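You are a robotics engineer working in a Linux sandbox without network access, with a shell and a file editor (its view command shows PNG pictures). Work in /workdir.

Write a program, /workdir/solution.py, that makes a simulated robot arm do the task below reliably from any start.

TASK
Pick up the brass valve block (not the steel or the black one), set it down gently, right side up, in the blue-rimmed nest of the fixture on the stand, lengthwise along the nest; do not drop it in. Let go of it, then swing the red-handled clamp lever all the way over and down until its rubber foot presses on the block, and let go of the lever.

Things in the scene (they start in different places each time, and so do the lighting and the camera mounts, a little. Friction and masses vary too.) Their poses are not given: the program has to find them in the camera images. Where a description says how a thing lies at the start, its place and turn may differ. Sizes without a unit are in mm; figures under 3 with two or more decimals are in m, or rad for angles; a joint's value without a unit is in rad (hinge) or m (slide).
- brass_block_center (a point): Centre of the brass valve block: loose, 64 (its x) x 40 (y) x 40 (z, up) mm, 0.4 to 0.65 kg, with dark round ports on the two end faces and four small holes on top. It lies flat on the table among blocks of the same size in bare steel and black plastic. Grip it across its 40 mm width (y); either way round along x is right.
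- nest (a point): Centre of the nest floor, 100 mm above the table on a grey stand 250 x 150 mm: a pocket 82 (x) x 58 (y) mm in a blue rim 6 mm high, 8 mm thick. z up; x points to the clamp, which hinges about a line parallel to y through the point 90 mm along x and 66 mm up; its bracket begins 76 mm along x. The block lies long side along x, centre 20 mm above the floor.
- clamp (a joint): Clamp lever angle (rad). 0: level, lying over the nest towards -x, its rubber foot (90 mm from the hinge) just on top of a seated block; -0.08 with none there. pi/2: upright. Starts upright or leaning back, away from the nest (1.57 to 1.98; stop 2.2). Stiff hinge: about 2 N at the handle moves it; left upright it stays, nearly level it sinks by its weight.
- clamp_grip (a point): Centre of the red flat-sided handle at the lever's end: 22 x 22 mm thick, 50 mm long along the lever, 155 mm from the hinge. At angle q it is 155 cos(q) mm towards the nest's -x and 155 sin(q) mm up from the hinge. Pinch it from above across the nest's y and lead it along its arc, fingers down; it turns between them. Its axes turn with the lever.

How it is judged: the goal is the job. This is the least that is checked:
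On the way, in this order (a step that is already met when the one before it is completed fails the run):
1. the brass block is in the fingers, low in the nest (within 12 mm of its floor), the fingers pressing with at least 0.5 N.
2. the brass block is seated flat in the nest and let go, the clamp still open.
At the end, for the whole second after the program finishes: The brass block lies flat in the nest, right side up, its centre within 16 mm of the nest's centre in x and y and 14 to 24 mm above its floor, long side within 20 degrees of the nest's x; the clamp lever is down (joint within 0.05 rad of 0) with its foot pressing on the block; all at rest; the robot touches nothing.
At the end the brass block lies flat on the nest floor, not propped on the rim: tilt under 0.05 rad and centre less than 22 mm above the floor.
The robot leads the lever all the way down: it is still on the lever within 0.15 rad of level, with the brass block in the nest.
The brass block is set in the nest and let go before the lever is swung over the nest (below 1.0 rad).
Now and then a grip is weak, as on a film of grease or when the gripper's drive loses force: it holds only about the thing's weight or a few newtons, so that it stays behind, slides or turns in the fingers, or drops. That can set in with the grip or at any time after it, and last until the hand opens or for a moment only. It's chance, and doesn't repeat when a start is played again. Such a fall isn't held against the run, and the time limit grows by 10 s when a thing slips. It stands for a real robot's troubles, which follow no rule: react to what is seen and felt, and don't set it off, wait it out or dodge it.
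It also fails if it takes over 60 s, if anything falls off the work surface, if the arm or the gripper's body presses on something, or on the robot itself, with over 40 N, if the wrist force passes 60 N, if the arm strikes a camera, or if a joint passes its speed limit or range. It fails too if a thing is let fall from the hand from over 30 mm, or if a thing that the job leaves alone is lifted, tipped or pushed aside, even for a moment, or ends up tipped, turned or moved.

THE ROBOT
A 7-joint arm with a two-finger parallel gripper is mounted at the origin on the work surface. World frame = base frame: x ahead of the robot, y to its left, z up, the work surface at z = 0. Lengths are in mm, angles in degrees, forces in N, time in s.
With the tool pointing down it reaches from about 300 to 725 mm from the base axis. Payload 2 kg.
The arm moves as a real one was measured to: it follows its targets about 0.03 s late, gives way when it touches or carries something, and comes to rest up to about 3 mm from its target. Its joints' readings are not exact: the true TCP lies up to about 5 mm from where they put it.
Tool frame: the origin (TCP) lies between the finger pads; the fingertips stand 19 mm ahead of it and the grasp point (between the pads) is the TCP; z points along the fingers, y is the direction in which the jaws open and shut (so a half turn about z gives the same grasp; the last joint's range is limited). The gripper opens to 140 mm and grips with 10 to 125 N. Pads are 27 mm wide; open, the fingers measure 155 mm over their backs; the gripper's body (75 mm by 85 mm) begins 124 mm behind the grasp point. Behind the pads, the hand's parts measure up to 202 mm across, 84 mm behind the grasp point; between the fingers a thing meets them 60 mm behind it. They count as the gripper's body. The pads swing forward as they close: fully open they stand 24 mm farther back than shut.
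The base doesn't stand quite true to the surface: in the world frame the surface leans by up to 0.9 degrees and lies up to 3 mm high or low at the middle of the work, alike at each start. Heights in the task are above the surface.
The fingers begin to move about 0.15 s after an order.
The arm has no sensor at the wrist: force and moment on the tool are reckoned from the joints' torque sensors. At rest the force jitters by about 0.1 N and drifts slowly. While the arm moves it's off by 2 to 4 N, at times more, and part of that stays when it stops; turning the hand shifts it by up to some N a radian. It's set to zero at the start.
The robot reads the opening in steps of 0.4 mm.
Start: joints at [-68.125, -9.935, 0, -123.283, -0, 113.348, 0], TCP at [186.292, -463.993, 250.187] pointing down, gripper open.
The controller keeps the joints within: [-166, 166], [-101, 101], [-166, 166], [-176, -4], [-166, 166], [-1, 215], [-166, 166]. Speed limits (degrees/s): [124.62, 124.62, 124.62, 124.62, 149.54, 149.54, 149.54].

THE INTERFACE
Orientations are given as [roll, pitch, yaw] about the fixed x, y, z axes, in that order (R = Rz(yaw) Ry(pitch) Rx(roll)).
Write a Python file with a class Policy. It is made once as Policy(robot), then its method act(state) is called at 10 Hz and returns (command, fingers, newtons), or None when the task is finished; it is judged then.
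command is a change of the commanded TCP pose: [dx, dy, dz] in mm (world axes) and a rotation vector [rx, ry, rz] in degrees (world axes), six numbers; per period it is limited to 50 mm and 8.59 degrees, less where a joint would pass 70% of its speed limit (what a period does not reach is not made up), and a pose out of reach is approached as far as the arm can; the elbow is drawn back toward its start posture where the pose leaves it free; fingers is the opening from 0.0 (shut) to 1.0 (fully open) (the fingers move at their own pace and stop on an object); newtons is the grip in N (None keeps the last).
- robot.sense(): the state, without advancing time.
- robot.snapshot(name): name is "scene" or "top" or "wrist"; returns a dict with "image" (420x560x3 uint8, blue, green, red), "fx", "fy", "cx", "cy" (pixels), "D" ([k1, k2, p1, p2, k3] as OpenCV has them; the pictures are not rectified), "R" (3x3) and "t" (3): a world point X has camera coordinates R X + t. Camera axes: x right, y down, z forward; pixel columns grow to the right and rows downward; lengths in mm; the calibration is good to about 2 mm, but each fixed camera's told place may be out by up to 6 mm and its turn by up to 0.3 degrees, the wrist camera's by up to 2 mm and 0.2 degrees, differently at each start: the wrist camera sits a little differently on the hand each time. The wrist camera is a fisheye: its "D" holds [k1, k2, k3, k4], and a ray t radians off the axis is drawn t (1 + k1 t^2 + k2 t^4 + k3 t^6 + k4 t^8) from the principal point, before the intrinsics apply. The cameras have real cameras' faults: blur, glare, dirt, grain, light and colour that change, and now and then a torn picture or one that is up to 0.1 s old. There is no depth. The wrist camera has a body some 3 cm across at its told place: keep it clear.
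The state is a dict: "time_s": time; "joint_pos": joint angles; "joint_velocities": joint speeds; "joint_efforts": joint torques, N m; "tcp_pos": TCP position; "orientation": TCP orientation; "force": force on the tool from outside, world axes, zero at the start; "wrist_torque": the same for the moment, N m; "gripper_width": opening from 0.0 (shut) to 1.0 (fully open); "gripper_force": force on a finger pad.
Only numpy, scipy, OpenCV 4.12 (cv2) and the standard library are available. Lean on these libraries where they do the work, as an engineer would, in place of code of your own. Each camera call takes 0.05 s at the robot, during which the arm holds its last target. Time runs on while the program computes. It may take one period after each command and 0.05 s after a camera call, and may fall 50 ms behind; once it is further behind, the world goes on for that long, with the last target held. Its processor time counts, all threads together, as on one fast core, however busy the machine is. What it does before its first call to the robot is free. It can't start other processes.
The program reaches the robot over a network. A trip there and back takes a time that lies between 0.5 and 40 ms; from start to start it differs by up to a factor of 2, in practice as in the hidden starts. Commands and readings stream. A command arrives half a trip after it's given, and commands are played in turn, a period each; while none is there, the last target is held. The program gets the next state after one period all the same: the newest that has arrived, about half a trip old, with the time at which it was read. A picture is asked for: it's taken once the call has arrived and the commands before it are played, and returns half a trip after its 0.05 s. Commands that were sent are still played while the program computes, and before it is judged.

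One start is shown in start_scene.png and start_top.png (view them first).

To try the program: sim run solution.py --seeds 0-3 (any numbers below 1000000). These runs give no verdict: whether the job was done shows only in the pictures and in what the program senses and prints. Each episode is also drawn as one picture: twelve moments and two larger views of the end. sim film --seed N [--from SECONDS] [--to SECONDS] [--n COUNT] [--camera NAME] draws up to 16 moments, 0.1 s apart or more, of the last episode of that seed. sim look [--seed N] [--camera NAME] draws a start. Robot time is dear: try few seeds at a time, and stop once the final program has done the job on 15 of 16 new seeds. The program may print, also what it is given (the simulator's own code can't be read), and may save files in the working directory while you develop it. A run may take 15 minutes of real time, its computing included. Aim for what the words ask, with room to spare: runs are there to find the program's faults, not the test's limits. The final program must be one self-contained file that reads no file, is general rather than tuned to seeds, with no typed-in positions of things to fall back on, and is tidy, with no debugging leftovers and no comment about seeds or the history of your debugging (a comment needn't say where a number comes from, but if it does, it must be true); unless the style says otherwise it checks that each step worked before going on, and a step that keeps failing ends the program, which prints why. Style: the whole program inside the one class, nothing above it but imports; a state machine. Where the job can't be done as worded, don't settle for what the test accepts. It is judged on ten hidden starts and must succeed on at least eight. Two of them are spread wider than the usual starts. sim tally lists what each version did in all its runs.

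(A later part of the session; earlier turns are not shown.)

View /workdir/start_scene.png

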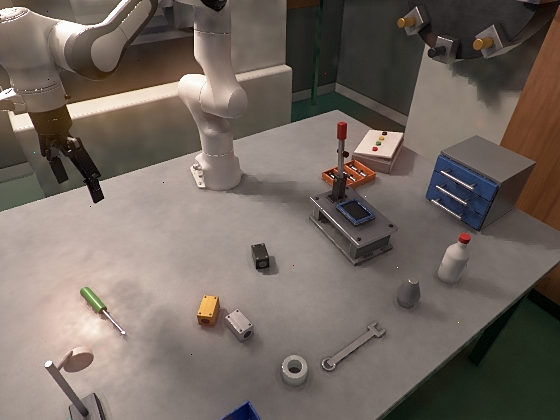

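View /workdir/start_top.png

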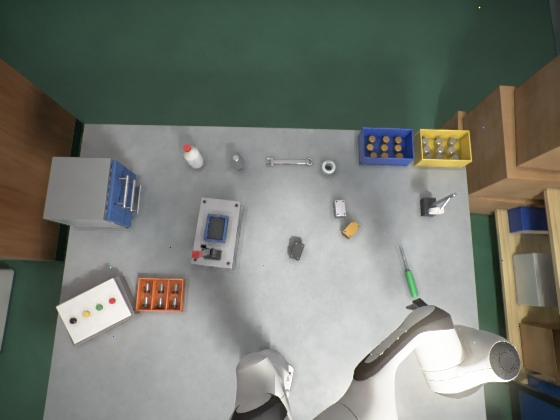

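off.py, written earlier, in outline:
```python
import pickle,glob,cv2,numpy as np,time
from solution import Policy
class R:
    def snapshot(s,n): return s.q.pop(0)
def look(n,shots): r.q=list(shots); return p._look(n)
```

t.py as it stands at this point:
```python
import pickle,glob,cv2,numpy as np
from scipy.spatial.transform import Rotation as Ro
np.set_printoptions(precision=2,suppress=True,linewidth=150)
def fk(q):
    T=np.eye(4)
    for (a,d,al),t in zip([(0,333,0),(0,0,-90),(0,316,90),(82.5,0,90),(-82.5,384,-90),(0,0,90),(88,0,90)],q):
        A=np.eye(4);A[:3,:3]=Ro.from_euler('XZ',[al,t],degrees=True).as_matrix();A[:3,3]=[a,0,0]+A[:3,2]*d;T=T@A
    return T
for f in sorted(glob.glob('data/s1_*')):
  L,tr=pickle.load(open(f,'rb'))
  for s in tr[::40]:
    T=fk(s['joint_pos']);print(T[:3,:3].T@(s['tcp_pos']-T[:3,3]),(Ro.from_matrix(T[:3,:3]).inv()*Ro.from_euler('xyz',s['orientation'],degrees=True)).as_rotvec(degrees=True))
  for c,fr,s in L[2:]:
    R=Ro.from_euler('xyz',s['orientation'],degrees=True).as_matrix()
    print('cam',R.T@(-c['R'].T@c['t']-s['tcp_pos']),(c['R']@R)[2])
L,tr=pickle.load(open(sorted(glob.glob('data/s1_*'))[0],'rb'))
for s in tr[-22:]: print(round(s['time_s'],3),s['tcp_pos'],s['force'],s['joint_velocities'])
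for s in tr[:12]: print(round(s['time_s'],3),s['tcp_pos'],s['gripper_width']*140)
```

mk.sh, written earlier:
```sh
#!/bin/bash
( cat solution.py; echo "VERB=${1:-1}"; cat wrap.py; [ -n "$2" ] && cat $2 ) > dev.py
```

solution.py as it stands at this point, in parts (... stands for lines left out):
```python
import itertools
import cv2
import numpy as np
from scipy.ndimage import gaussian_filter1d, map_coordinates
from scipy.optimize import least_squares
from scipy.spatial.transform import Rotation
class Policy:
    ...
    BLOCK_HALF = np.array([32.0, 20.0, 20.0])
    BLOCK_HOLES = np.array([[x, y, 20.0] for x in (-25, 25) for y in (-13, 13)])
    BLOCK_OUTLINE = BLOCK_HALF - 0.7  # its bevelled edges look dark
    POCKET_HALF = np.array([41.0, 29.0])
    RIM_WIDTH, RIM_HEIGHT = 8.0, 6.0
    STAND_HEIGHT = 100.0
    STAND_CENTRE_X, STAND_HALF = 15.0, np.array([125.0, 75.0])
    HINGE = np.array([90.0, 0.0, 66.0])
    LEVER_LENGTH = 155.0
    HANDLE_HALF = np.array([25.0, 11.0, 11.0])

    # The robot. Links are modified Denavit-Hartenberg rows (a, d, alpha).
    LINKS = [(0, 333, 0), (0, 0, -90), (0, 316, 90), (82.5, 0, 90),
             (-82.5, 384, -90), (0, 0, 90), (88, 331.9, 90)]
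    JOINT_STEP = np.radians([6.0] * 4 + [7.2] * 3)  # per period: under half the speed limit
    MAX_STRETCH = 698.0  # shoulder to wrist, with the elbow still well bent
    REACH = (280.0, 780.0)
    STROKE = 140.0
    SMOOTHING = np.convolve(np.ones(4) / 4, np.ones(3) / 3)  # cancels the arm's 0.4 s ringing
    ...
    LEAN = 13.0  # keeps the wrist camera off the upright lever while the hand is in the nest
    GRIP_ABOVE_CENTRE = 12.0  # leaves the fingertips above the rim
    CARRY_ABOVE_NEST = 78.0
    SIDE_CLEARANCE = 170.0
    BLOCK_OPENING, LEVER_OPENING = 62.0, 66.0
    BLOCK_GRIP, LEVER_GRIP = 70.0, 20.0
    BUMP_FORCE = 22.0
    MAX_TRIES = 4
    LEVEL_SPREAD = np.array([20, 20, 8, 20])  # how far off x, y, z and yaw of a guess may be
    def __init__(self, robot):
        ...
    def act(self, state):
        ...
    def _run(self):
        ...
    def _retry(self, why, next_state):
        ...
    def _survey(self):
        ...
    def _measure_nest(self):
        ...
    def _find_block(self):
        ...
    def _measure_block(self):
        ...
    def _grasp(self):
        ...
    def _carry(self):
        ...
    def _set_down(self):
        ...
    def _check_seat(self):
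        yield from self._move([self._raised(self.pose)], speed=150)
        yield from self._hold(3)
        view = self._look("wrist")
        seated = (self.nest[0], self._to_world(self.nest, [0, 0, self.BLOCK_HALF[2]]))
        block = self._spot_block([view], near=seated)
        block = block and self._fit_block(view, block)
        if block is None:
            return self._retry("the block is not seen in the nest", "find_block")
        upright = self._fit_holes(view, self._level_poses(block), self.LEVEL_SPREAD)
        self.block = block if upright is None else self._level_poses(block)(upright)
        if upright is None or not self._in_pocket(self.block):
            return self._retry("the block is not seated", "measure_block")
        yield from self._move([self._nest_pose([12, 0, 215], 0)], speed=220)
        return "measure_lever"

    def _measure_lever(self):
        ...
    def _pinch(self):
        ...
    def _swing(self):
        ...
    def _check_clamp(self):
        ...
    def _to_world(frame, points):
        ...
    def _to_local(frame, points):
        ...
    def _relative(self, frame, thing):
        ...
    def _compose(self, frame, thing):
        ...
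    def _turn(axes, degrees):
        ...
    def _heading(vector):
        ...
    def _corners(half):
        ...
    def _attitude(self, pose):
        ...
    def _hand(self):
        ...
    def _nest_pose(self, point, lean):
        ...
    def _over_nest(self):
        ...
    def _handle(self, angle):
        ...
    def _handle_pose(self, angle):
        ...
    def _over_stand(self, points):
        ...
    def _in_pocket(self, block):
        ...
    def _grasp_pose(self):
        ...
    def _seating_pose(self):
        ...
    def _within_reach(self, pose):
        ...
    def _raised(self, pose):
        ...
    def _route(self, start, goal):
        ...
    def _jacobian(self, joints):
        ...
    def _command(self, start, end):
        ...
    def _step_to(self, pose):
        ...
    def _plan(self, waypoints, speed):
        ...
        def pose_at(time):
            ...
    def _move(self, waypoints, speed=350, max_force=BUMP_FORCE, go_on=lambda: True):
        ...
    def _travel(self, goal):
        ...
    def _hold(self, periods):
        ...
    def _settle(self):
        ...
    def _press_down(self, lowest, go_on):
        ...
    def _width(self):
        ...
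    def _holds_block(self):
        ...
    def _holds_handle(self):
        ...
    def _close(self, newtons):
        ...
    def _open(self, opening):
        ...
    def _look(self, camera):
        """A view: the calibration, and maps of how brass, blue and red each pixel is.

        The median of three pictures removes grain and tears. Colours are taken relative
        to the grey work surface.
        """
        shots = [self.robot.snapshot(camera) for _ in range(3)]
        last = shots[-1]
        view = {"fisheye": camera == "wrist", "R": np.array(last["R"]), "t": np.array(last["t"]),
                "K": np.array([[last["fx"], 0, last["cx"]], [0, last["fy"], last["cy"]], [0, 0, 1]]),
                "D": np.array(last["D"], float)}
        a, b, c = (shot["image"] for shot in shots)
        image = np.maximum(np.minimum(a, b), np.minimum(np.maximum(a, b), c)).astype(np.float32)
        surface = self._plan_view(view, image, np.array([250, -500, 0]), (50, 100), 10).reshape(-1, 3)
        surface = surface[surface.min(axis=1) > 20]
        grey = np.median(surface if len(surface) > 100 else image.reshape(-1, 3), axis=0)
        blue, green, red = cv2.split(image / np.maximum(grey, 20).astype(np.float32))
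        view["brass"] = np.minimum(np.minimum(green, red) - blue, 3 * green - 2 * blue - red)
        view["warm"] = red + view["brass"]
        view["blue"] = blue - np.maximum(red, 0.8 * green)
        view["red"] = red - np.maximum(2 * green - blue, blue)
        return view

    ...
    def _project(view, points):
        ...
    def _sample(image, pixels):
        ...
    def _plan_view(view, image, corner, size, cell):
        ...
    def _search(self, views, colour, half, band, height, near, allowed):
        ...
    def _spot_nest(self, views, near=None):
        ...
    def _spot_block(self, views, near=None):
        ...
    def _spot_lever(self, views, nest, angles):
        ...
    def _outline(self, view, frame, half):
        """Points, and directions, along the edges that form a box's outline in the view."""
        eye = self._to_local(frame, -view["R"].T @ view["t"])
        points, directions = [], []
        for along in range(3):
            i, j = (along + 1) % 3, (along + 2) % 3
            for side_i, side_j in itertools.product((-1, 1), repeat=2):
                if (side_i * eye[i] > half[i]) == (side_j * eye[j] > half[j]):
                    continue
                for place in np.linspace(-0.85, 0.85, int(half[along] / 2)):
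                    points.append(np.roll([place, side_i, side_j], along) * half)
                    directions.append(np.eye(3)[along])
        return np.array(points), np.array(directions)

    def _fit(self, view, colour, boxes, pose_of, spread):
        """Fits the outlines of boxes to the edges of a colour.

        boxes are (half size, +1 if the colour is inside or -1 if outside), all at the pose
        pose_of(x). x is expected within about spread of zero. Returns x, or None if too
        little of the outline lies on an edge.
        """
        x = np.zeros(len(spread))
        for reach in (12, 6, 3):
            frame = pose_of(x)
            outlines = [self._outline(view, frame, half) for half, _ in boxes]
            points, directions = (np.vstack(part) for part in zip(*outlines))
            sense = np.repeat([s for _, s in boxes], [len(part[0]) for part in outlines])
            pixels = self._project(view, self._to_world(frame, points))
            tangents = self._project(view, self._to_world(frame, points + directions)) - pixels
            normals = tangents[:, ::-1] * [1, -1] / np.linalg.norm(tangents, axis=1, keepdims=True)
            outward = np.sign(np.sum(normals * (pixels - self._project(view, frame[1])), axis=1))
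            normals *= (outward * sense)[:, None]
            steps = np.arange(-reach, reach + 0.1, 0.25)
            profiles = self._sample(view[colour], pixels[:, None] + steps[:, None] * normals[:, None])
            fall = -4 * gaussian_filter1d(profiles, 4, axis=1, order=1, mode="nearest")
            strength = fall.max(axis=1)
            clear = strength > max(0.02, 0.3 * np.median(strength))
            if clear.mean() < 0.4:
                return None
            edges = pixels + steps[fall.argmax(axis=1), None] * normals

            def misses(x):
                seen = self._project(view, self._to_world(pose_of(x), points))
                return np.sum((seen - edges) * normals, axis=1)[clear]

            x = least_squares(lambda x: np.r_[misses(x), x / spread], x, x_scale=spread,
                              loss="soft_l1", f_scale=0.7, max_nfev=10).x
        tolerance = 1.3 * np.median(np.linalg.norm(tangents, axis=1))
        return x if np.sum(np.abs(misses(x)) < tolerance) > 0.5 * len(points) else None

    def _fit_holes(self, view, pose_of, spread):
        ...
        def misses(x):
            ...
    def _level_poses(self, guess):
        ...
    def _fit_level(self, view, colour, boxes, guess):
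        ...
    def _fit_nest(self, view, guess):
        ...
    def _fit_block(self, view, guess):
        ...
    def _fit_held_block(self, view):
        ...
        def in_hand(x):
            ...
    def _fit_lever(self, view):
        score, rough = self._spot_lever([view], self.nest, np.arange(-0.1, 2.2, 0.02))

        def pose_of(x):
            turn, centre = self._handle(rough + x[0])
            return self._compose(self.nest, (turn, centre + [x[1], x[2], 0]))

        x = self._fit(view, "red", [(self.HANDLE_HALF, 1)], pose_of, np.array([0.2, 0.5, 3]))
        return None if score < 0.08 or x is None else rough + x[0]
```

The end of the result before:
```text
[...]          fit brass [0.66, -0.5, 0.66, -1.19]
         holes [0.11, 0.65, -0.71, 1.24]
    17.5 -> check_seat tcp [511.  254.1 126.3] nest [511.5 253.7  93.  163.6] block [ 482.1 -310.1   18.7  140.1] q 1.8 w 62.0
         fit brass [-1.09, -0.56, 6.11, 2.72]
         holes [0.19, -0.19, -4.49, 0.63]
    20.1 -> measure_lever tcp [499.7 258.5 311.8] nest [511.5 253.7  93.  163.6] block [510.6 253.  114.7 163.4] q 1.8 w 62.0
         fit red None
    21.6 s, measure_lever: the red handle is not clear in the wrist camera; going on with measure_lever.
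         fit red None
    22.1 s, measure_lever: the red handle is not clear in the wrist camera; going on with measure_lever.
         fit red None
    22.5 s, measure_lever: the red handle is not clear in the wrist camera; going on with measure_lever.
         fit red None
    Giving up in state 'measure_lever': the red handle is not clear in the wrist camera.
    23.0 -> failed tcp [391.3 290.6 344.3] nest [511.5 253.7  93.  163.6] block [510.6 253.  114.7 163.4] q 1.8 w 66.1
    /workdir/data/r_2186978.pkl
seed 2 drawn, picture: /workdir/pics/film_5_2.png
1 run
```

```bash
cd /workdir; cat > t.py <<'E'
from off import *
import sys
L,tr=pickle.load(open(sorted(glob.glob('data/r_*'))[-1],'rb'))
ims=[]
for l in L:
    if l['cam']!='wrist':continue
    v=look('wrist',l['shots']);im=l['shots'][0]['image'].copy()
    if l['state']=='measure_lever':
        p.nest=l['nest'];sc,q=p._spot_lever([v],p.nest,np.arange(-.1,2.2,.02));print(sc,q)
        fr=p._compose(p.nest,p._handle(q));P,_=p._outline(v,fr,p.HANDLE_HALF)
        ims.append(cv2.resize(im[140:350,160:440],None,fx=2,fy=2))
        im=cv2.resize(cv2.cvtColor(np.clip(v['red']*150+80,0,255).astype(np.uint8),8)[140:350,160:440],None,fx=2,fy=2)
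        for u in p._project(v,p._to_world(fr,P)):cv2.circle(im,tuple(((u-[160,140])*2).astype(int)),1,(0,255,0))
        ims.append(im);break
    ims.append(im)
cv2.imwrite('a.png',np.vstack([np.hstack(ims[:3]),np.hstack(ims[3:6])]))
for s,st,po in tr:
    if s in('set_down',) : print(round(st['time_s'],1),po[2].round(1),st['tcp_pos'],st['force'],round(st['gripper_force'],1),round(st['gripper_width']*140,1))
E
python3 t.py
```

View /workdir/a.png

```text
0.2510245 1.7400000000000002
12.9 171.0 [511.3 252.5 167.8] [-0.8 -0.5 -5.6] 72.0 37.4
13.0 171.0 [511.6 251.8 167.6] [-0.6 -0.5 -5.6] 72.0 37.4
13.1 171.0 [511.7 251.6 167.3] [-0.4 -0.4 -5.8] 72.0 37.4
13.2 171.0 [511.7 252.  167.2] [-0.8 -0.3 -5.8] 72.0 37.4
13.5 171.0 [511.9 251.9 167.1] [-1.  -0.5 -5.5] 72.0 37.4
13.6 171.0 [512.1 251.8 167. ] [-1.  -0.6 -5.5] 72.0 37.4
13.7 171.0 [512.1 252.2 166.9] [-0.4 -0.1 -5.6] 72.0 37.4
13.8 171.0 [512.2 252.4 166.9] [-0.4 -0.2 -5.9] 72.0 37.4
13.9 171.0 [512.3 252.4 166.9] [-0.3 -0.3 -5.9] 72.0 37.4
14.0 171.0 [512.4 252.3 166.8] [-0.2 -0.3 -6.1] 72.0 37.4
14.1 171.0 [512.4 252.4 166.8] [-0.3 -0.2 -6.1] 72.0 37.4
14.2 171.0 [512.4 252.4 166.9] [-0.1 -0.3 -6.1] 72.0 37.4
14.3 171.0 [512.3 252.6 167.3] [-0.2 -0.3 -6.7] 72.0 37.4
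14.4 171.0 [512.1 253.3 168.9] [ 0.1 -0.  -6.2] 72.0 37.4
14.5 171.0 [511.9 253.9 170.9] [ 0.5 -0.  -6.3] 72.0 37.4
14.6 171.0 [511.6 254.2 171.8] [ 0.3  0.5 -5.9] 72.0 37.4
14.7 170.7 [511.6 253.9 171.6] [ 0.7  0.3 -6.4] 72.0 37.4
14.8 169.7 [511.7 253.8 171.5] [ 0.5  0.4 -6.7] 72.0 37.4
14.9 167.7 [511.6 253.8 171.3] [ 0.6  0.4 -6.3] 72.0 37.4
15.0 164.7 [510.8 253.6 170.5] [ 0.4  0.9 -5.7] 72.0 37.4
15.1 161.0 [510.3 253.3 168.1] [-0.3  1.5 -5.4] 72.0 37.4
15.2 157.0 [510.6 253.4 164.2] [-1.2  0.9 -4.8] 72.0 37.4
15.3 153.0 [510.6 253.4 159.9] [-0.1  1.  -5.7] 72.0 37.4
15.4 149.0 [510.6 253.4 155.9] [ 0.7  1.4 -5.1] 72.0 37.4
15.5 145.2 [510.6 253.4 152.1] [ 0.3  1.5 -3.5] 72.0 37.4
15.6 141.7 [510.6 253.4 148.2] [-0.4  1.7 -4. ] 72.0 37.4
15.7 139.0 [510.6 253.4 144.3] [ 0.3  1.3 -4.7] 72.0 37.4
15.8 137.3 [510.6 253.4 141.2] [-0.4  1.3 -5.1] 72.0 37.4
15.9 136.6 [510.6 253.4 139.2] [-0.4  2.  -5.1] 72.0 37.4
16.0 136.3 [510.6 253.4 138.2] [-0.5  2.  -4.6] 72.0 37.4
16.1 135.0 [510.6 253.4 138. ] [-0.6  1.9 -4.2] 72.0 37.4
16.2 133.7 [510.6 253.4 137.7] [-0.3  1.9 -3.8] 72.0 37.4
16.3 132.4 [510.5 253.4 136.2] [ 0.2  1.2 -4.6] 72.0 37.4
16.4 131.1 [510.5 253.4 134.4] [-0.1  1.3 -5.1] 72.0 37.4
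16.5 129.8 [510.6 253.4 133.1] [ 0.6  1.4 -4.9] 72.0 37.4
16.6 128.5 [510.6 253.4 132.1] [ 0.3  1.7 -4.9] 72.0 37.4
16.7 127.2 [510.5 253.4 130.8] [ 0.3  1.3 -5.1] 72.0 37.4
16.8 125.9 [510.6 253.4 129.4] [ 0.1  0.6 -5.4] 72.0 37.4
16.9 124.6 [510.6 253.4 128.1] [-0.1  0.5 -5.3] 72.0 37.4
17.0 123.3 [510.8 253.5 127.8] [-0.3  0.1 -2.1] 72.1 37.4
17.1 122.0 [510.8 253.5 127.7] [-0.5  0.  -0.2] 72.3 37.4
17.2 122.0 [510.7 253.5 127.7] [-0.6 -0.1  2. ] 72.6 37.4
17.3 122.0 [510.8 253.5 127.7] [-0.9 -0.3  3.3] 72.7 37.4
17.4 122.0 [510.7 253.5 127.1] [0.3 0.4 0.1] 0.0 45.0
```

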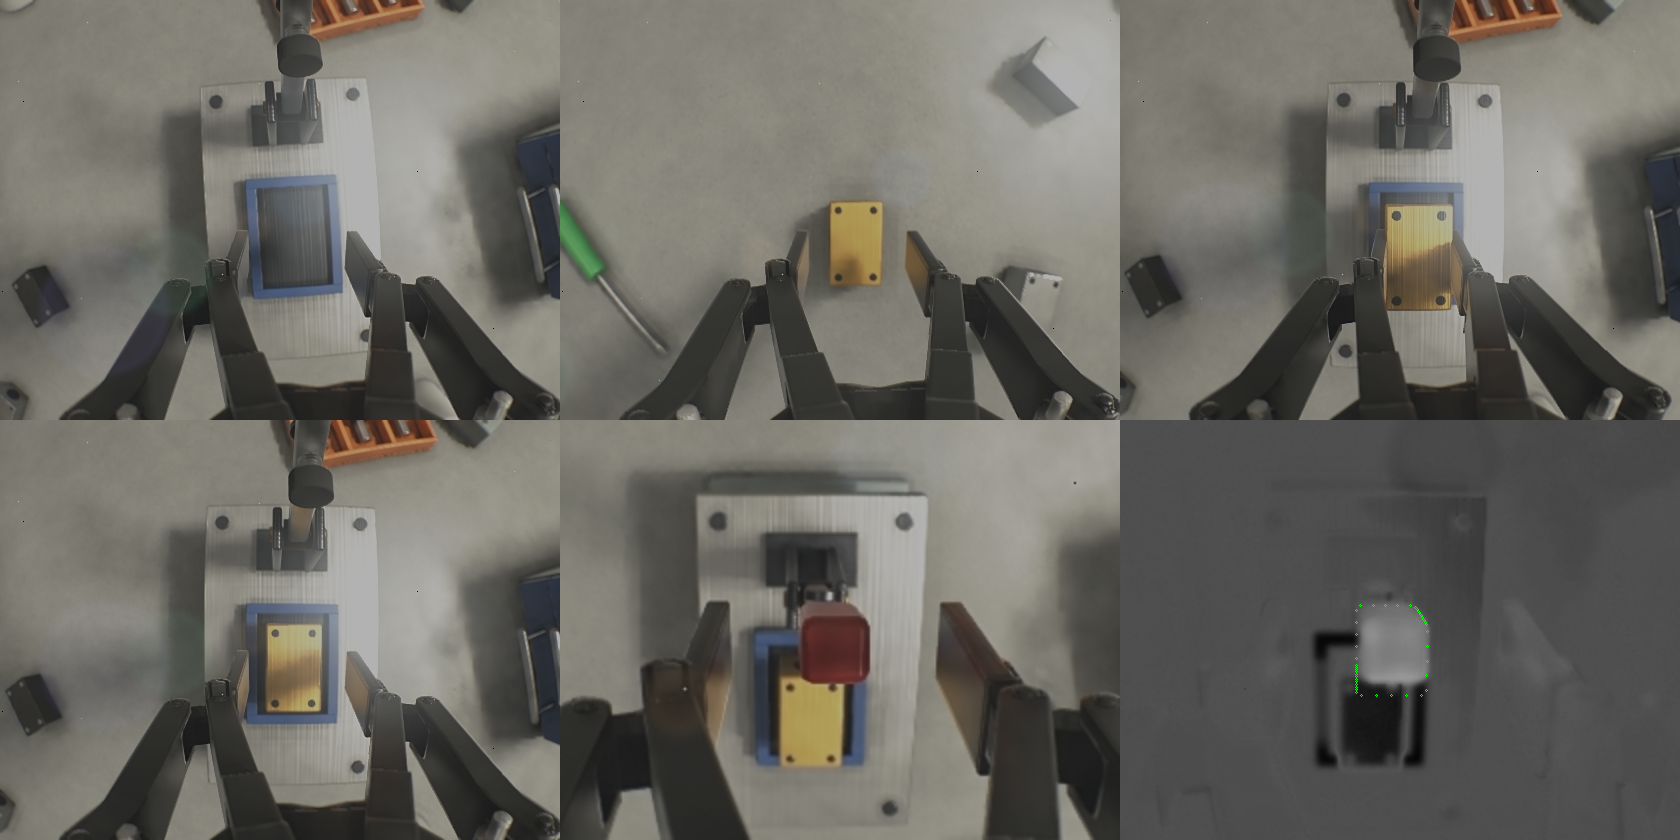

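```bash
cd /workdir; cat > ed.py <<'E'
class F:
    def __init__(s,n): s.n=n; s.s=open(n).read()
    def rep(s,a,b):
        assert s.s.count(a)==1,(s.s.count(a),a); s.s=s.s.replace(a,b)
    def between(s,a,b,new):
        i=s.s.index(a); j=s.s.index(b,i) if b else len(s.s); s.s=s.s[:i]+new+s.s[j:]
    def save(s): open(s.n,'w').write(s.s)
E
python3 - <<'E'
from ed import F
f=F('solution.py')
f.rep('''            i, j = (along + 1) % 3, (along + 2) % 3
''','''            i, j = (along + 1) % 3, (along + 2) % 3
            seen_length = half[along] * np.hypot(eye[i], eye[j]) / np.linalg.norm(eye)
''')
f.rep("np.linspace(-0.85, 0.85, int(half[along] / 2))","np.linspace(-0.75, 0.75, int(seen_length / 2))")
f.rep('''        view["brass"] = np.minimum(np.minimum(green, red) - blue, 3 * green - 2 * blue - red)
''','''        view["brass"] = np.minimum(np.minimum(green, red) - blue, 3 * green - 2 * blue - red).clip(0)
''')
f.rep('blue - np.maximum(red, 0.8 * green)','(blue - np.maximum(red, 0.8 * green)).clip(0)')
f.rep('red - np.maximum(2 * green - blue, blue)','(red - np.maximum(2 * green - blue, blue)).clip(0)')
f.rep('[(self.HANDLE_HALF, 1)]','[(self.HANDLE_OUTLINE, 1)]')
f.rep('''11.0, 11.0])
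''','''11.0, 11.0])
    HANDLE_OUTLINE = HANDLE_HALF - 0.8  # its edges are rounded
''')
f.rep('''        tolerance = 1.3 * np.median(np.linalg.norm(tangents, axis=1))
''','''        tolerance = 1.5 * np.linalg.norm(tangents, axis=1).max()
''')
f.rep('''        yield from self._move([self._nest_pose([12,''','''        self.nest[1][2] = self.block[1][2] - self.BLOCK_HALF[2]
        yield from self._move([self._nest_pose([12,''')
f.save()
E
python3 off.py | grep -v coarse; ./mk.sh; sim run dev.py --seeds 2-3
```

```text
(np.float32(0.29417637), np.float64(1.7800000000000002)) (np.float32(0.111380674), np.float64(1.4))
nest [ 528.   94.  100. -180.] [ 528.4   93.8   95.1 -176.8] [ 529.4   91.5   92.7 -176.8] 0.0523871290000002
lever 1.7549841119267084
block [ 658. -260.   20.   50.] [ 658.6 -259.2   14.5   48.7] [ 658.  -260.3   19.8   48.9]
block [ 658. -260.   20.   50.] [ 658.7 -258.5   13.6   48.8] [ 657.9 -260.    19.7   48.9]
(np.float32(0.2533385), np.float64(1.8000000000000003)) (np.float32(0.002503464), np.float64(1.4))
nest [512. 254. 100. 160.] [511.7 253.7  92.2 163.8] [512.7 252.1  91.7 163.3] 0.05262135099999998
lever 1.7585456216951163
block [ 482. -310.   20.  140.] [ 481.6 -310.2   20.7  139.7] [ 481.8 -310.4   19.2  139.9]
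block [ 482. -310.   20.  140.] [ 481.9 -309.8   19.2  139.8] [ 482.1 -310.1   18.7  140. ]
(np.float32(0.25908238), np.float64(1.9200000000000004)) (np.float32(0.005103406), np.float64(1.8400000000000003))
nest [598. 174. 100. 160.] [598.3 174.1  93.4 161. ] [598.8 175.4  94.5 160.9] 0.05234495000000017
lever 1.8922434052959556
block [ 624. -314.   20.   20.] [ 624.5 -313.7   16.6   17. ] [ 624.5 -313.7   18.1   17. ]
block [ 624. -314.   20.   20.] [ 625.1 -313.4   14.8   16.9] [ 624.5 -313.7   17.9   17.1]
seed 2: ran (36.68 s, 0.13 s of it while the program computed)
  peaks (forces smoothed over 0.04 s; joint_speed as a share of its limit): {'wrist_N': 13.3, 'joint_speed': 0.33}
  printed:
    0.0 -> survey tcp [ 186.1 -463.4  249.4] nest None block None q None w 139.9
    0.1 -> measure_nest tcp [ 186.  -463.4  249.3] nest [516. 252. 100. 160.] block [ 484. -312.   20.  140.] q 1.8 w 139.9
         fit blue [1.52, -0.31, -6.97, 3.58]
    3.7 -> measure_block tcp [516.8 250.9 176.8] nest [511.5 253.7  93.  163.6] block [ 484. -312.   20.  140.] q 1.8 w 62.0
         fit brass [-0.02, 0.08, -1.01, -0.35]
         holes [0.13, -0.17, -0.32, 0.4]
    6.6 -> grasp tcp [ 484.1 -312.2   91.6] nest [511.5 253.7  93.  163.6] block [ 482.1 -310.1   18.7  140.1] q 1.8 w 62.0
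    9.5 -> carry tcp [ 482.9 -310.5   31.8] nest [511.5 253.7  93.  163.6] block [ 482.1 -310.1   18.7  140.1] q 1.8 w 37.4
    12.9 -> set_down tcp [511.3 252.5 167.8] nest [511.5 253.7  93.  163.6] block [ 482.1 -310.1   18.7  140.1] q 1.8 w 37.4
         fit brass [4.01, 0.2, 3.22, 7.92]
         holes [-2.79, -0.05, -2.93, -6.8]
    17.6 -> check_seat tcp [510.7 254.1 126. ] nest [511.5 253.7  93.  163.6] block [ 482.1 -310.1   18.7  140.1] q 1.8 w 62.0
         fit brass [-1.1, -0.63, 0.16, 3.47]
         holes [-0.13, -0.04, 1.31, -0.09]
    20.1 -> measure_lever tcp [499.8 258.4 313.3] nest [511.5 253.7  94.5 163.6] block [510.3 253.  114.5 163.4] q 1.8 w 62.0
         fit red [0.0, -0.14, -0.77]
    21.6 -> pinch tcp [391.8 290.2 345.7] nest [511.5 253.7  94.5 163.6] block [510.3 253.  114.5 163.4] q 1.761 w 66.1
    23.8 -> swing tcp [397.2 288.6 312.5] nest [511.5 253.7  94.5 163.6] block [510.3 253.  114.5 163.4] q 1.761 w 21.5
    30.0 s, swing: the handle slipped or stuck; going on with measure_lever.
    30.0 -> measure_lever tcp [574.  236.2 140. ] nest [511.5 253.7  94.5 163.6] block [510.3 253.  114.5 163.4] q 0.0 w 66.1
         fit red [-0.04, 0.11, -0.78]
    31.1 -> pinch tcp [574.9 235.5 189.6] nest [511.5 253.7  94.5 163.6] block [510.3 253.  114.5 163.4] q -0.0 w 66.1
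    32.9 -> swing tcp [574.3 236.4 160.7] nest [511.5 253.7  94.5 163.6] block [510.3 253.  114.5 163.4] q -0.0 w 21.2
    33.8 -> check_clamp tcp [574.4 235.  151.5] nest [511.5 253.7  94.5 163.6] block [510.3 253.  114.5 163.4] q 0.0 w 66.1
         fit red [-0.04, 0.02, -0.93]
    Done: the block is seated and clamped.
    35.2 -> done tcp [575.  235.7 229.6] nest [511.5 253.7  94.5 163.6] block [510.3 253.  114.5 163.4] q 0.004 w 66.1
    /workdir/data/r_2187614.pkl
seed 3: ran (35.57 s, 0.12 s of it while the program computed)
  peaks (forces smoothed over 0.04 s; joint_speed as a share of its limit): {'wrist_N': 15.42, 'joint_speed': 0.47}
  printed:
    0.0 -> survey tcp [ 186.  -463.4  249.4] nest None block None q None w 139.9
    0.1 -> measure_nest tcp [ 186.  -463.4  249.4] nest [ 532.   88.  100. -180.] block [ 656. -264.   20.   50.] q 1.78 w 139.9
         fit blue [0.34, -0.02, -4.75, 2.99]
    3.4 -> measure_block tcp [532.8  86.7 177. ] nest [ 528.3   94.    95.2 -177. ] block [ 656. -264.   20.   50.] q 1.78 w 62.0
         fit brass [0.62, 1.31, -5.54, -1.24]
         holes [-0.53, -1.02, 5.05, 0.2]
    5.9 -> grasp tcp [ 656.5 -265.4   91.6] nest [ 528.3   94.    95.2 -177. ] block [ 658.1 -259.7   19.5   49. ] q 1.78 w 62.0
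    9.2 -> carry tcp [ 658.4 -259.1   32.1] nest [ 528.3   94.    95.2 -177. ] block [ 658.1 -259.7   19.5   49. ] q 1.78 w 37.0
    11.9 -> set_down tcp [527.7  93.3 169.3] nest [ 528.3   94.    95.2 -177. ] block [ 658.1 -259.7   19.5   49. ] q 1.78 w 37.0
         fit brass [1.66, 0.41, 4.99, -2.99]
         holes [-1.17, 0.36, -4.69, 3.2]
    16.4 -> check_seat tcp [529.   95.2 128.7] nest [ 528.3   94.    95.2 -177. ] block [ 658.1 -259.7   19.5   49. ] q 1.78 w 62.0
         fit brass [-2.29, 0.34, 1.57, 2.36]
         holes [0.29, -0.17, 0.49, 0.36]
    19.0 -> measure_lever tcp [517.7  94.7 315.5] nest [ 528.3   94.    97.3 -177. ] block [528.3  94.2 117.3   2.7] q 1.78 w 62.0
         fit red [0.02, 0.04, -0.05]
    20.5 -> pinch tcp [407.9  88.  348. ] nest [ 528.3   94.    97.3 -177. ] block [528.3  94.2 117.3   2.7] q 1.761 w 66.1
    22.7 -> swing tcp [409.4  88.8 315.3] nest [ 528.3   94.    97.3 -177. ] block [528.3  94.2 117.3   2.7] q 1.761 w 21.5
    28.9 s, swing: the handle slipped or stuck; going on with measure_lever.
    28.9 -> measure_lever tcp [594.1  96.9 143.3] nest [ 528.3   94.    97.3 -177. ] block [528.3  94.2 117.3   2.7] q 0.0 w 66.1
         fit red [-0.03, -0.11, -1.72]
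    30.0 -> pinch tcp [594.3  97.4 192.5] nest [ 528.3   94.    97.3 -177. ] block [528.3  94.2 117.3   2.7] q -0.011 w 66.1
    31.8 -> swing tcp [593.2  99.5 162.2] nest [ 528.3   94.    97.3 -177. ] block [528.3  94.2 117.3   2.7] q -0.011 w 21.2
    32.7 -> check_clamp tcp [593.7  97.2 152.8] nest [ 528.3   94.    97.3 -177. ] block [528.3  94.2 117.3   2.7] q 0.0 w 66.1
         fit red [-0.05, -0.31, -1.48]
    Done: the block is seated and clamped.
    34.1 -> done tcp [594.4  97.6 232.5] nest [ 528.3   94.    97.3 -177. ] block [528.3  94.2 117.3   2.7] q -0.006 w 66.1
    /workdir/data/r_2187600.pkl
seed 2 drawn, picture: /workdir/pics/film_7_2.png
seed 3 drawn, picture: /workdir/pics/film_7_3.png
2 run
```

```bash
cd /workdir; cat > tr.py <<'E'
from off import *
import sys
L,tr=pickle.load(open(sys.argv[1],'rb'));p.nest=L[-1]['nest']
for s,st,po in tr:
    if float(sys.argv[2])<st['time_s']<float(sys.argv[3]): print(s,round(st['time_s'],1),p._to_local(p.nest,po[:3]),p._to_local(p.nest,st['tcp_pos']),st['force']@p.nest[0],st['wrist_torque']@p.nest[0],round(st['gripper_force'],1),round(st['gripper_width']*140,1))
E
python3 tr.py data/r_2187614.pkl 23.3 34.2
```

View /workdir/pics/film_7_2.png

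```text
pinch 23.3 [119.4  -0.  218.2] [119.4   0.1 217.8] [0.7 0.8 1.2] [ 0.1  0.  -0. ] 0.0 66.1
pinch 23.4 [119.4  -0.  218.2] [119.3   0.1 217.8] [0.8 0.8 1.1] [ 0.1  0.  -0.1] 0.0 66.1
pinch 23.5 [119.4  -0.  218.2] [119.3   0.1 217.8] [0.8 0.9 1. ] [ 0.1  0.  -0.1] 0.0 58.2
pinch 23.6 [119.4  -0.  218.2] [119.4   0.1 217.8] [0.7 0.8 1.2] [ 0.1  0.  -0. ] 0.0 33.3
pinch 23.7 [119.4  -0.  218.2] [119.4  -1.1 218. ] [-0.8 -4.1  1.9] [-0.6  0.3 -0.2] 22.6 21.5
swing 23.8 [118.6   0.  218.3] [119.6  -1.2 218. ] [ 1.3 -1.8  1.7] [ 0.  -0.2 -0.2] 21.3 21.5
swing 23.9 [116.4   0.  218.6] [119.6  -1.2 218. ] [ 1.9 -2.2  2.3] [-0.  -0.4 -0.2] 21.7 21.5
swing 24.0 [111.9   0.  219.2] [119.2  -1.2 218.1] [ 3.4 -2.3  2.5] [ 0.1 -0.8 -0.2] 21.7 21.5
swing 24.1 [105.2   0.  219.8] [117.7  -1.2 218.3] [ 5.9 -2.6  3. ] [-0.  -2.  -0.3] 21.3 21.5
swing 24.2 [ 97.   -0.  220.3] [114.5  -1.2 218.9] [ 6.8 -2.8  3.2] [-0.  -2.8 -0.3] 20.7 21.5
swing 24.3 [ 88.1   0.  220.5] [107.6  -1.3 219.8] [ 7.2 -1.8  3.1] [ 0.1 -2.8 -0.3] 21.4 21.5
swing 24.4 [ 79.1   0.  220.1] [ 98.8  -1.4 220.5] [ 7.3 -1.4  4.2] [ 0.2 -2.8 -0.3] 22.6 21.5
swing 24.5 [ 70.2   0.  219.2] [ 89.9  -1.5 220.8] [ 7.2 -2.4  4.4] [ 0.2 -2.8 -0.3] 23.1 21.5
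swing 24.6 [ 61.3  -0.  217.8] [ 80.7  -1.5 220.6] [ 5.9 -2.3  6.2] [ 0.2 -2.8 -0.2] 23.3 21.5
swing 24.7 [ 52.6   0.  215.9] [ 71.8  -1.5 219.9] [ 6.1 -1.9  6.2] [ 0.1 -2.6 -0.3] 23.6 21.5
swing 24.8 [ 43.9   0.  213.4] [ 62.9  -1.6 218.7] [ 6.7 -2.2  7.1] [-0.  -2.4 -0.3] 23.7 21.5
swing 24.9 [ 35.4  -0.  210.5] [ 53.6  -1.6 217. ] [ 4.7 -2.6  8.1] [ 0.  -2.3 -0.2] 23.8 21.5
swing 25.0 [ 27.1   0.  207.1] [ 44.4  -1.6 214.6] [ 4.4 -3.1  8. ] [ 0.  -2.1 -0.3] 24.3 21.5
swing 25.1 [ 19.1   0.  203.2] [ 35.5  -1.7 211.8] [ 3.7 -4.   9.2] [ 0.1 -1.9 -0.3] 24.6 21.5
swing 25.2 [ 11.2  -0.  198.9] [ 26.7  -1.7 208.5] [ 2.9 -3.8  8.1] [-0.  -1.7 -0.2] 24.8 21.5
swing 25.3 [  3.6   0.  194.1] [ 17.9  -1.7 204.5] [ 2.7 -3.7  7.7] [-0.1 -1.5 -0.3] 25.0 21.5
swing 25.4 [ -3.6   0.  188.9] [  9.5  -1.8 200.2] [ 2.5 -4.2  9.6] [ 0.  -1.2 -0.3] 25.1 21.5
swing 25.5 [-10.6   0.  183.2] [  1.3  -1.7 195.3] [ 1.8 -3.1 11.3] [ 0.1 -1.  -0.3] 25.1 21.5
swing 25.6 [-17.3  -0.  177.2] [ -6.5  -1.8 189.9] [ 0.7 -3.3 10.6] [ 0.  -0.7 -0.3] 25.1 21.5
swing 25.7 [-23.5   0.  170.8] [-14.2  -1.8 184. ] [-0.5 -3.   9.1] [-0.1 -0.4 -0.2] 25.1 21.5
swing 25.8 [-29.4  -0.  164. ] [-21.5  -1.8 177.7] [-2.3 -4.2  9.6] [-0.1 -0.1 -0.1] 25.0 21.5
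swing 25.9 [-34.9   0.  156.9] [-28.4  -1.8 170.9] [-4.  -3.5  9.3] [-0.1  0.2 -0.1] 24.9 21.5
swing 26.0 [-40.    0.  149.5] [-34.9  -1.8 163.9] [-4.3 -4.4 10. ] [-0.   0.5 -0.1] 24.7 21.5
swing 26.1 [-44.6   0.  141.8] [-40.9  -1.7 156.5] [-5.3 -2.8  8.5] [-0.2  0.7 -0. ] 24.5 21.5
swing 26.2 [-48.8   0.  133.9] [-46.5  -1.7 148.8] [-5.1 -3.3  8.4] [-0.2  1.  -0.1] 24.3 21.5
swing 26.3 [-52.5   0.  125.7] [-51.7  -1.7 140.9] [-4.3 -2.3  5.7] [-0.4  1.3 -0.2] 23.9 21.5
swing 26.4 [-55.7  -0.  117.3] [-56.2  -1.7 132.8] [-5.2 -2.9  6.2] [-0.3  1.5 -0.1] 23.4 21.5
swing 26.5 [-58.4   0.  108.8] [-60.4  -1.6 124.4] [-6.3 -2.4  5.2] [-0.5  1.7 -0.1] 23.2 21.5
swing 26.6 [-60.7   0.  100.1] [-64.1  -1.6 115.8] [-6.6 -0.7  5.6] [-0.5  1.9 -0.1] 23.2 21.5
swing 26.7 [-62.3   0.   92.2] [-67.2  -1.6 107.2] [-7.7 -1.   5.5] [-0.5  2.2 -0.1] 23.2 21.5
swing 26.8 [-63.5   0.   85.6] [-69.8  -1.5  98.5] [-8.  -2.5  6.5] [-0.4  2.3 -0.1] 23.1 21.5
swing 26.9 [-64.1  -0.   81.3] [-71.7  -1.5  90.9] [-8.5 -2.7  5.6] [-0.4  2.5 -0.1] 23.0 21.5
swing 27.0 [-64.4   0.   79.1] [-72.9  -1.5  85.5] [-9.  -2.6  4. ] [-0.4  2.6 -0.1] 23.1 21.5
swing 27.1 [-64.5   0.   78.4] [-73.4  -1.5  82.6] [-8.9 -2.3  3.9] [-0.4  2.7 -0.1] 23.2 21.5
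swing 27.2 [-64.5   0.   77.1] [-73.5  -1.5  81.9] [-9.2 -2.4  4.1] [-0.3  2.6 -0.1] 23.4 21.5
swing 27.3 [-64.5   0.   75.8] [-73.5  -1.5  81.7] [-9.4 -2.4  4.8] [-0.3  2.7 -0.1] 23.6 21.5
swing 27.4 [-64.5   0.   74.5] [-73.6  -1.5  80.6] [-9.8 -2.   5. ] [-0.3  2.8 -0.1] 23.8 21.5
swing 27.5 [-64.5   0.   73.2] [-73.9  -1.5  78.8] [-10.2  -2.1   4.8] [-0.3  2.9 -0.1] 23.8 21.5
swing 27.6 [-64.5   0.   71.9] [-74.1  -1.5  77.3] [-10.2  -1.8   4.5] [-0.3  2.9 -0.1] 23.8 21.5
swing 27.7 [-64.5   0.   70.6] [-74.2  -1.5  76.3] [-10.8  -2.5   4.9] [-0.3  3.  -0.1] 23.9 21.5
swing 27.8 [-64.5   0.   69.3] [-74.4  -1.5  75.1] [-11.1  -2.6   4.8] [-0.2  3.1 -0.1] 23.9 21.5
swing 27.9 [-64.5   0.   68. ] [-74.5  -1.5  73.7] [-11.   -2.3   4.7] [-0.3  3.1 -0.2] 24.0 21.5
swing 28.0 [-64.5   0.   66.7] [-74.7  -1.4  72.3] [-11.6  -2.9   4.4] [-0.3  3.1 -0.1] 24.0 21.5
swing 28.1 [-64.5   0.   65.4] [-74.8  -1.5  71. ] [-11.7  -3.1   4.2] [-0.3  3.1 -0.1] 24.0 21.5
swing 28.2 [-64.5   0.   64.1] [-74.9  -1.4  69.7] [-11.8  -3.1   4.5] [-0.3  3.2 -0.1] 24.0 21.5
swing 28.3 [-64.5   0.   62.8] [-75.   -1.5  68.4] [-11.8  -2.9   4.2] [-0.3  3.2 -0.1] 24.0 21.5
swing 28.4 [-64.5   0.   61.5] [-75.2  -1.4  67. ] [-12.1  -2.9   4.3] [-0.3  3.3 -0.2] 24.0 21.5
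swing 28.5 [-64.5   0.   60.2] [-75.3  -1.4  65.7] [-12.8  -2.8   4. ] [-0.3  3.3 -0.1] 24.0 21.5
swing 28.6 [-64.5   0.   58.9] [-75.3  -1.4  64.4] [-12.8  -3.    4.1] [-0.3  3.3 -0.1] 24.1 21.5
swing 28.7 [-64.5   0.   57.6] [-75.4  -1.4  63.1] [-13.8  -2.4   3.9] [-0.3  3.3 -0.1] 24.1 21.5
swing 28.8 [-64.5   0.   56.3] [-75.5  -1.4  61.7] [-13.7  -2.9   4.6] [-0.2  3.3 -0.1] 24.1 21.5
swing 28.9 [-64.5   0.   55. ] [-75.5  -1.4  60.4] [-13.5  -3.2   4.3] [-0.3  3.3 -0.1] 24.1 21.5
swing 29.0 [-64.5   0.   53.7] [-75.6  -1.4  59.1] [-13.4  -3.    3.8] [-0.3  3.4 -0.1] 24.1 21.5
swing 29.1 [-64.5   0.   52.4] [-75.6  -1.4  57.7] [-13.7  -2.8   3.8] [-0.3  3.4 -0.1] 24.1 21.5
swing 29.2 [-64.5   0.   51.1] [-75.6  -1.4  56.3] [-13.6  -2.    3.6] [-0.3  3.4 -0.1] 24.1 21.5
swing 29.3 [-64.5   0.   49.8] [-75.6  -1.4  55. ] [-13.   -2.4   3.4] [-0.3  3.4 -0.1] 24.1 21.5
swing 29.4 [-64.5   0.   48.5] [-75.6  -1.4  53.7] [-12.8  -2.3   3.6] [-0.3  3.4 -0.2] 24.1 21.5
swing 29.5 [-64.5   0.   47.2] [-75.6  -1.4  52.8] [-10.7  -0.8   8.1] [ 0.2  2.9 -0.2] 24.4 21.5
swing 29.6 [-64.5   0.   47.2] [-75.6  -1.4  52.8] [-11.   -1.    8.8] [ 0.1  2.9 -0.2] 24.5 21.5
swing 29.7 [-64.5   0.   47.2] [-75.6  -1.3  52.8] [-11.   -1.    9.1] [ 0.1  2.9 -0.2] 24.5 21.5
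swing 29.8 [-64.5   0.   47.2] [-72.7  -0.4  51.2] [-1.1  0.6  2.7] [ 0.1 -0.  -0. ] 0.0 29.5
swing 29.9 [-64.5   0.   47.2] [-62.9   0.9  44.5] [ 2.3  0.4 -2.5] [ 0.1 -0.3 -0. ] 0.0 54.4
measure_lever 30.0 [-64.5   0.   48.7] [-64.9  -0.9  45.5] [ 1.1  0.8 -0.1] [-0.   0.1 -0.1] 0.0 66.1
measure_lever 30.1 [-64.6   0.   53.2] [-66.2  -0.4  47.3] [ 0.2  0.4 -0.4] [ 0.1  0.1 -0. ] 0.0 66.1
measure_lever 30.2 [-64.7  -0.   61.8] [-65.9  -0.2  49.2] [ 0.6 -0.4 -1.5] [ 0. -0. -0.] 0.0 66.1
measure_lever 30.3 [-64.8  -0.   72.9] [-66.4  -0.5  55.6] [ 0.3 -0.3 -1.4] [ 0.1  0.  -0.1] 0.0 66.1
measure_lever 30.4 [-64.9   0.   83.6] [-66.4  -0.7  67.2] [ 0.3 -0.3 -0.7] [ 0.1  0.  -0. ] 0.0 66.1
measure_lever 30.5 [-65.   -0.   91.3] [-66.2  -0.6  79.9] [ 0.2 -0.4 -0.9] [-0.  0. -0.] 0.0 66.1
measure_lever 30.6 [-65.   -0.   94.9] [-66.   -0.5  89.5] [ 0.9  0.1 -0.2] [ 0.   0.  -0.1] 0.0 66.1
measure_lever 30.7 [-65.  -0.  96.] [-66.   -0.5  94.2] [ 0.3 -0.2 -0.7] [-0.  0. -0.] 0.0 66.1
measure_lever 30.8 [-65.  -0.  96.] [-66.   -0.5  95.1] [-0.1 -0.5 -1.1] [ 0.  0. -0.] 0.0 66.1
measure_lever 30.9 [-65.  -0.  96.] [-66.   -0.5  95.1] [-0.  -0.4 -1.2] [ 0.  0. -0.] 0.0 66.1
measure_lever 31.0 [-65.  -0.  96.] [-66.   -0.5  95.1] [-0.  -0.3 -1.2] [ 0. -0. -0.] 0.0 66.1
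pinch 31.1 [-65.    0.   95.2] [-66.   -0.4  95.1] [-0.1 -0.3 -1.2] [ 0. -0. -0.] 0.0 66.1
pinch 31.4 [-65.    0.   92.7] [-65.9  -0.5  95.1] [-0.1 -0.4 -1.2] [ 0. -0. -0.] 0.0 66.1
pinch 31.5 [-65.    0.   87.7] [-65.4  -0.1  94.3] [-0.6 -0.5 -0.7] [0. 0. 0.] 0.0 66.1
pinch 31.6 [-65.   0.  81.] [-64.7   0.5  90.9] [-0.  -0.7 -0.3] [ 0.1 -0.   0. ] 0.0 66.1
pinch 31.7 [-65.   -0.   74.3] [-64.9   0.4  84.2] [ 0.3 -0.8  1. ] [ 0.2 -0.  -0. ] 0.0 66.1
pinch 31.8 [-65.    0.   69.3] [-65.    0.3  76.2] [ 0.  -1.4 -0.2] [ 0.1 -0.  -0. ] 0.0 66.1
pinch 31.9 [-65.    0.   66.8] [-65.1   0.2  70. ] [ 0.4 -1.6 -0.5] [ 0.1  0.  -0. ] 0.0 66.1
pinch 32.0 [-65.    0.   65.9] [-65.2   0.2  66.9] [ 1.1 -0.9 -0.6] [ 0.1  0.1 -0.1] 0.0 66.1
pinch 32.1 [-65.    0.   65.9] [-65.1   0.2  66. ] [ 1.1 -1.  -0.4] [ 0.1  0.  -0.1] 0.0 66.1
pinch 32.2 [-65.    0.   65.9] [-65.1   0.1  66. ] [ 1.  -1.1 -0.4] [ 0.1  0.  -0.1] 0.0 66.1
pinch 32.3 [-65.    0.   65.9] [-65.2   0.1  66.1] [ 1.  -1.2 -0.3] [ 0.1  0.  -0.1] 0.0 66.1
pinch 32.4 [-65.    0.   65.9] [-65.1   0.1  66. ] [ 1.  -1.1 -0.4] [ 0.1  0.  -0.1] 0.0 66.1
pinch 32.5 [-65.    0.   65.9] [-65.1   0.1  66. ] [ 1.1 -1.  -0.4] [ 0.1  0.  -0.1] 0.0 66.1
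pinch 32.6 [-65.    0.   65.9] [-65.1   0.1  66. ] [ 1.1 -1.  -0.4] [ 0.1  0.  -0.1] 0.0 58.2
pinch 32.7 [-65.    0.   65.9] [-65.1   0.1  66. ] [ 1.2 -1.  -0.3] [ 0.1  0.  -0.1] 0.0 33.3
pinch 32.8 [-65.    0.   65.9] [-65.1  -1.2  66.2] [ 0.5 -3.4  0. ] [-0.4  0.  -0.2] 22.9 21.2
swing 32.9 [-65.    0.   64.6] [-65.1  -1.1  66.2] [ 1.  -2.9  0.5] [-0.2 -0.1 -0.2] 22.9 21.2
swing 33.0 [-65.    0.   63.3] [-65.2  -1.1  66.2] [ 1.1 -2.8  2.1] [-0.1 -0.2 -0.2] 23.0 21.2
swing 33.1 [-65.   0.  62.] [-65.1  -1.1  66.1] [ 1.3 -2.7  4. ] [-0.1 -0.2 -0.2] 23.2 21.2
swing 33.2 [-65.    0.   60.7] [-65.1  -1.1  66.1] [ 1.7 -2.3  6.3] [ 0.  -0.4 -0.2] 23.4 21.2
swing 33.3 [-65.    0.   59.4] [-65.   -1.1  65.9] [ 2.1 -1.9  8.7] [ 0.1 -0.5 -0.2] 23.7 21.2
swing 33.4 [-65.    0.   59.4] [-65.   -1.1  65.9] [ 2.6 -1.5 10.9] [ 0.2 -0.7 -0.2] 23.9 21.2
swing 33.5 [-65.    0.   59.4] [-65.1  -1.   65.9] [ 2.8 -1.5 11.3] [ 0.3 -0.7 -0.2] 24.0 21.2
swing 33.6 [-65.    0.   59.4] [-64.8  -0.7  64.7] [ 0.4 -1.3  2.6] [ 0.1  0.1 -0.1] 0.0 29.1
swing 33.7 [-65.    0.   59.4] [-64.7   0.8  58.2] [ 0.4  0.7 -0.4] [ 0.2 -0.  -0. ] 0.0 54.1
check_clamp 33.8 [-65.    0.   60.7] [-65.6   0.2  57.1] [-0.   0.2  0.5] [ 0.2 -0.   0. ] 0.0 66.1
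check_clamp 33.9 [-65.    0.   64.4] [-66.3  -0.9  59.2] [0.3 0.4 0.2] [ 0.  0. -0.] 0.0 66.1
check_clamp 34.0 [-65.    0.   71.9] [-66.   -0.7  61.3] [-0.3  0.7 -1.1] [ 0. -0.  0.] 0.0 66.1
check_clamp 34.1 [-65.    0.   83.2] [-66.3  -0.9  66.5] [-0.9 -0.6 -2.1] [-0.  -0.   0.1] 0.0 66.1
```

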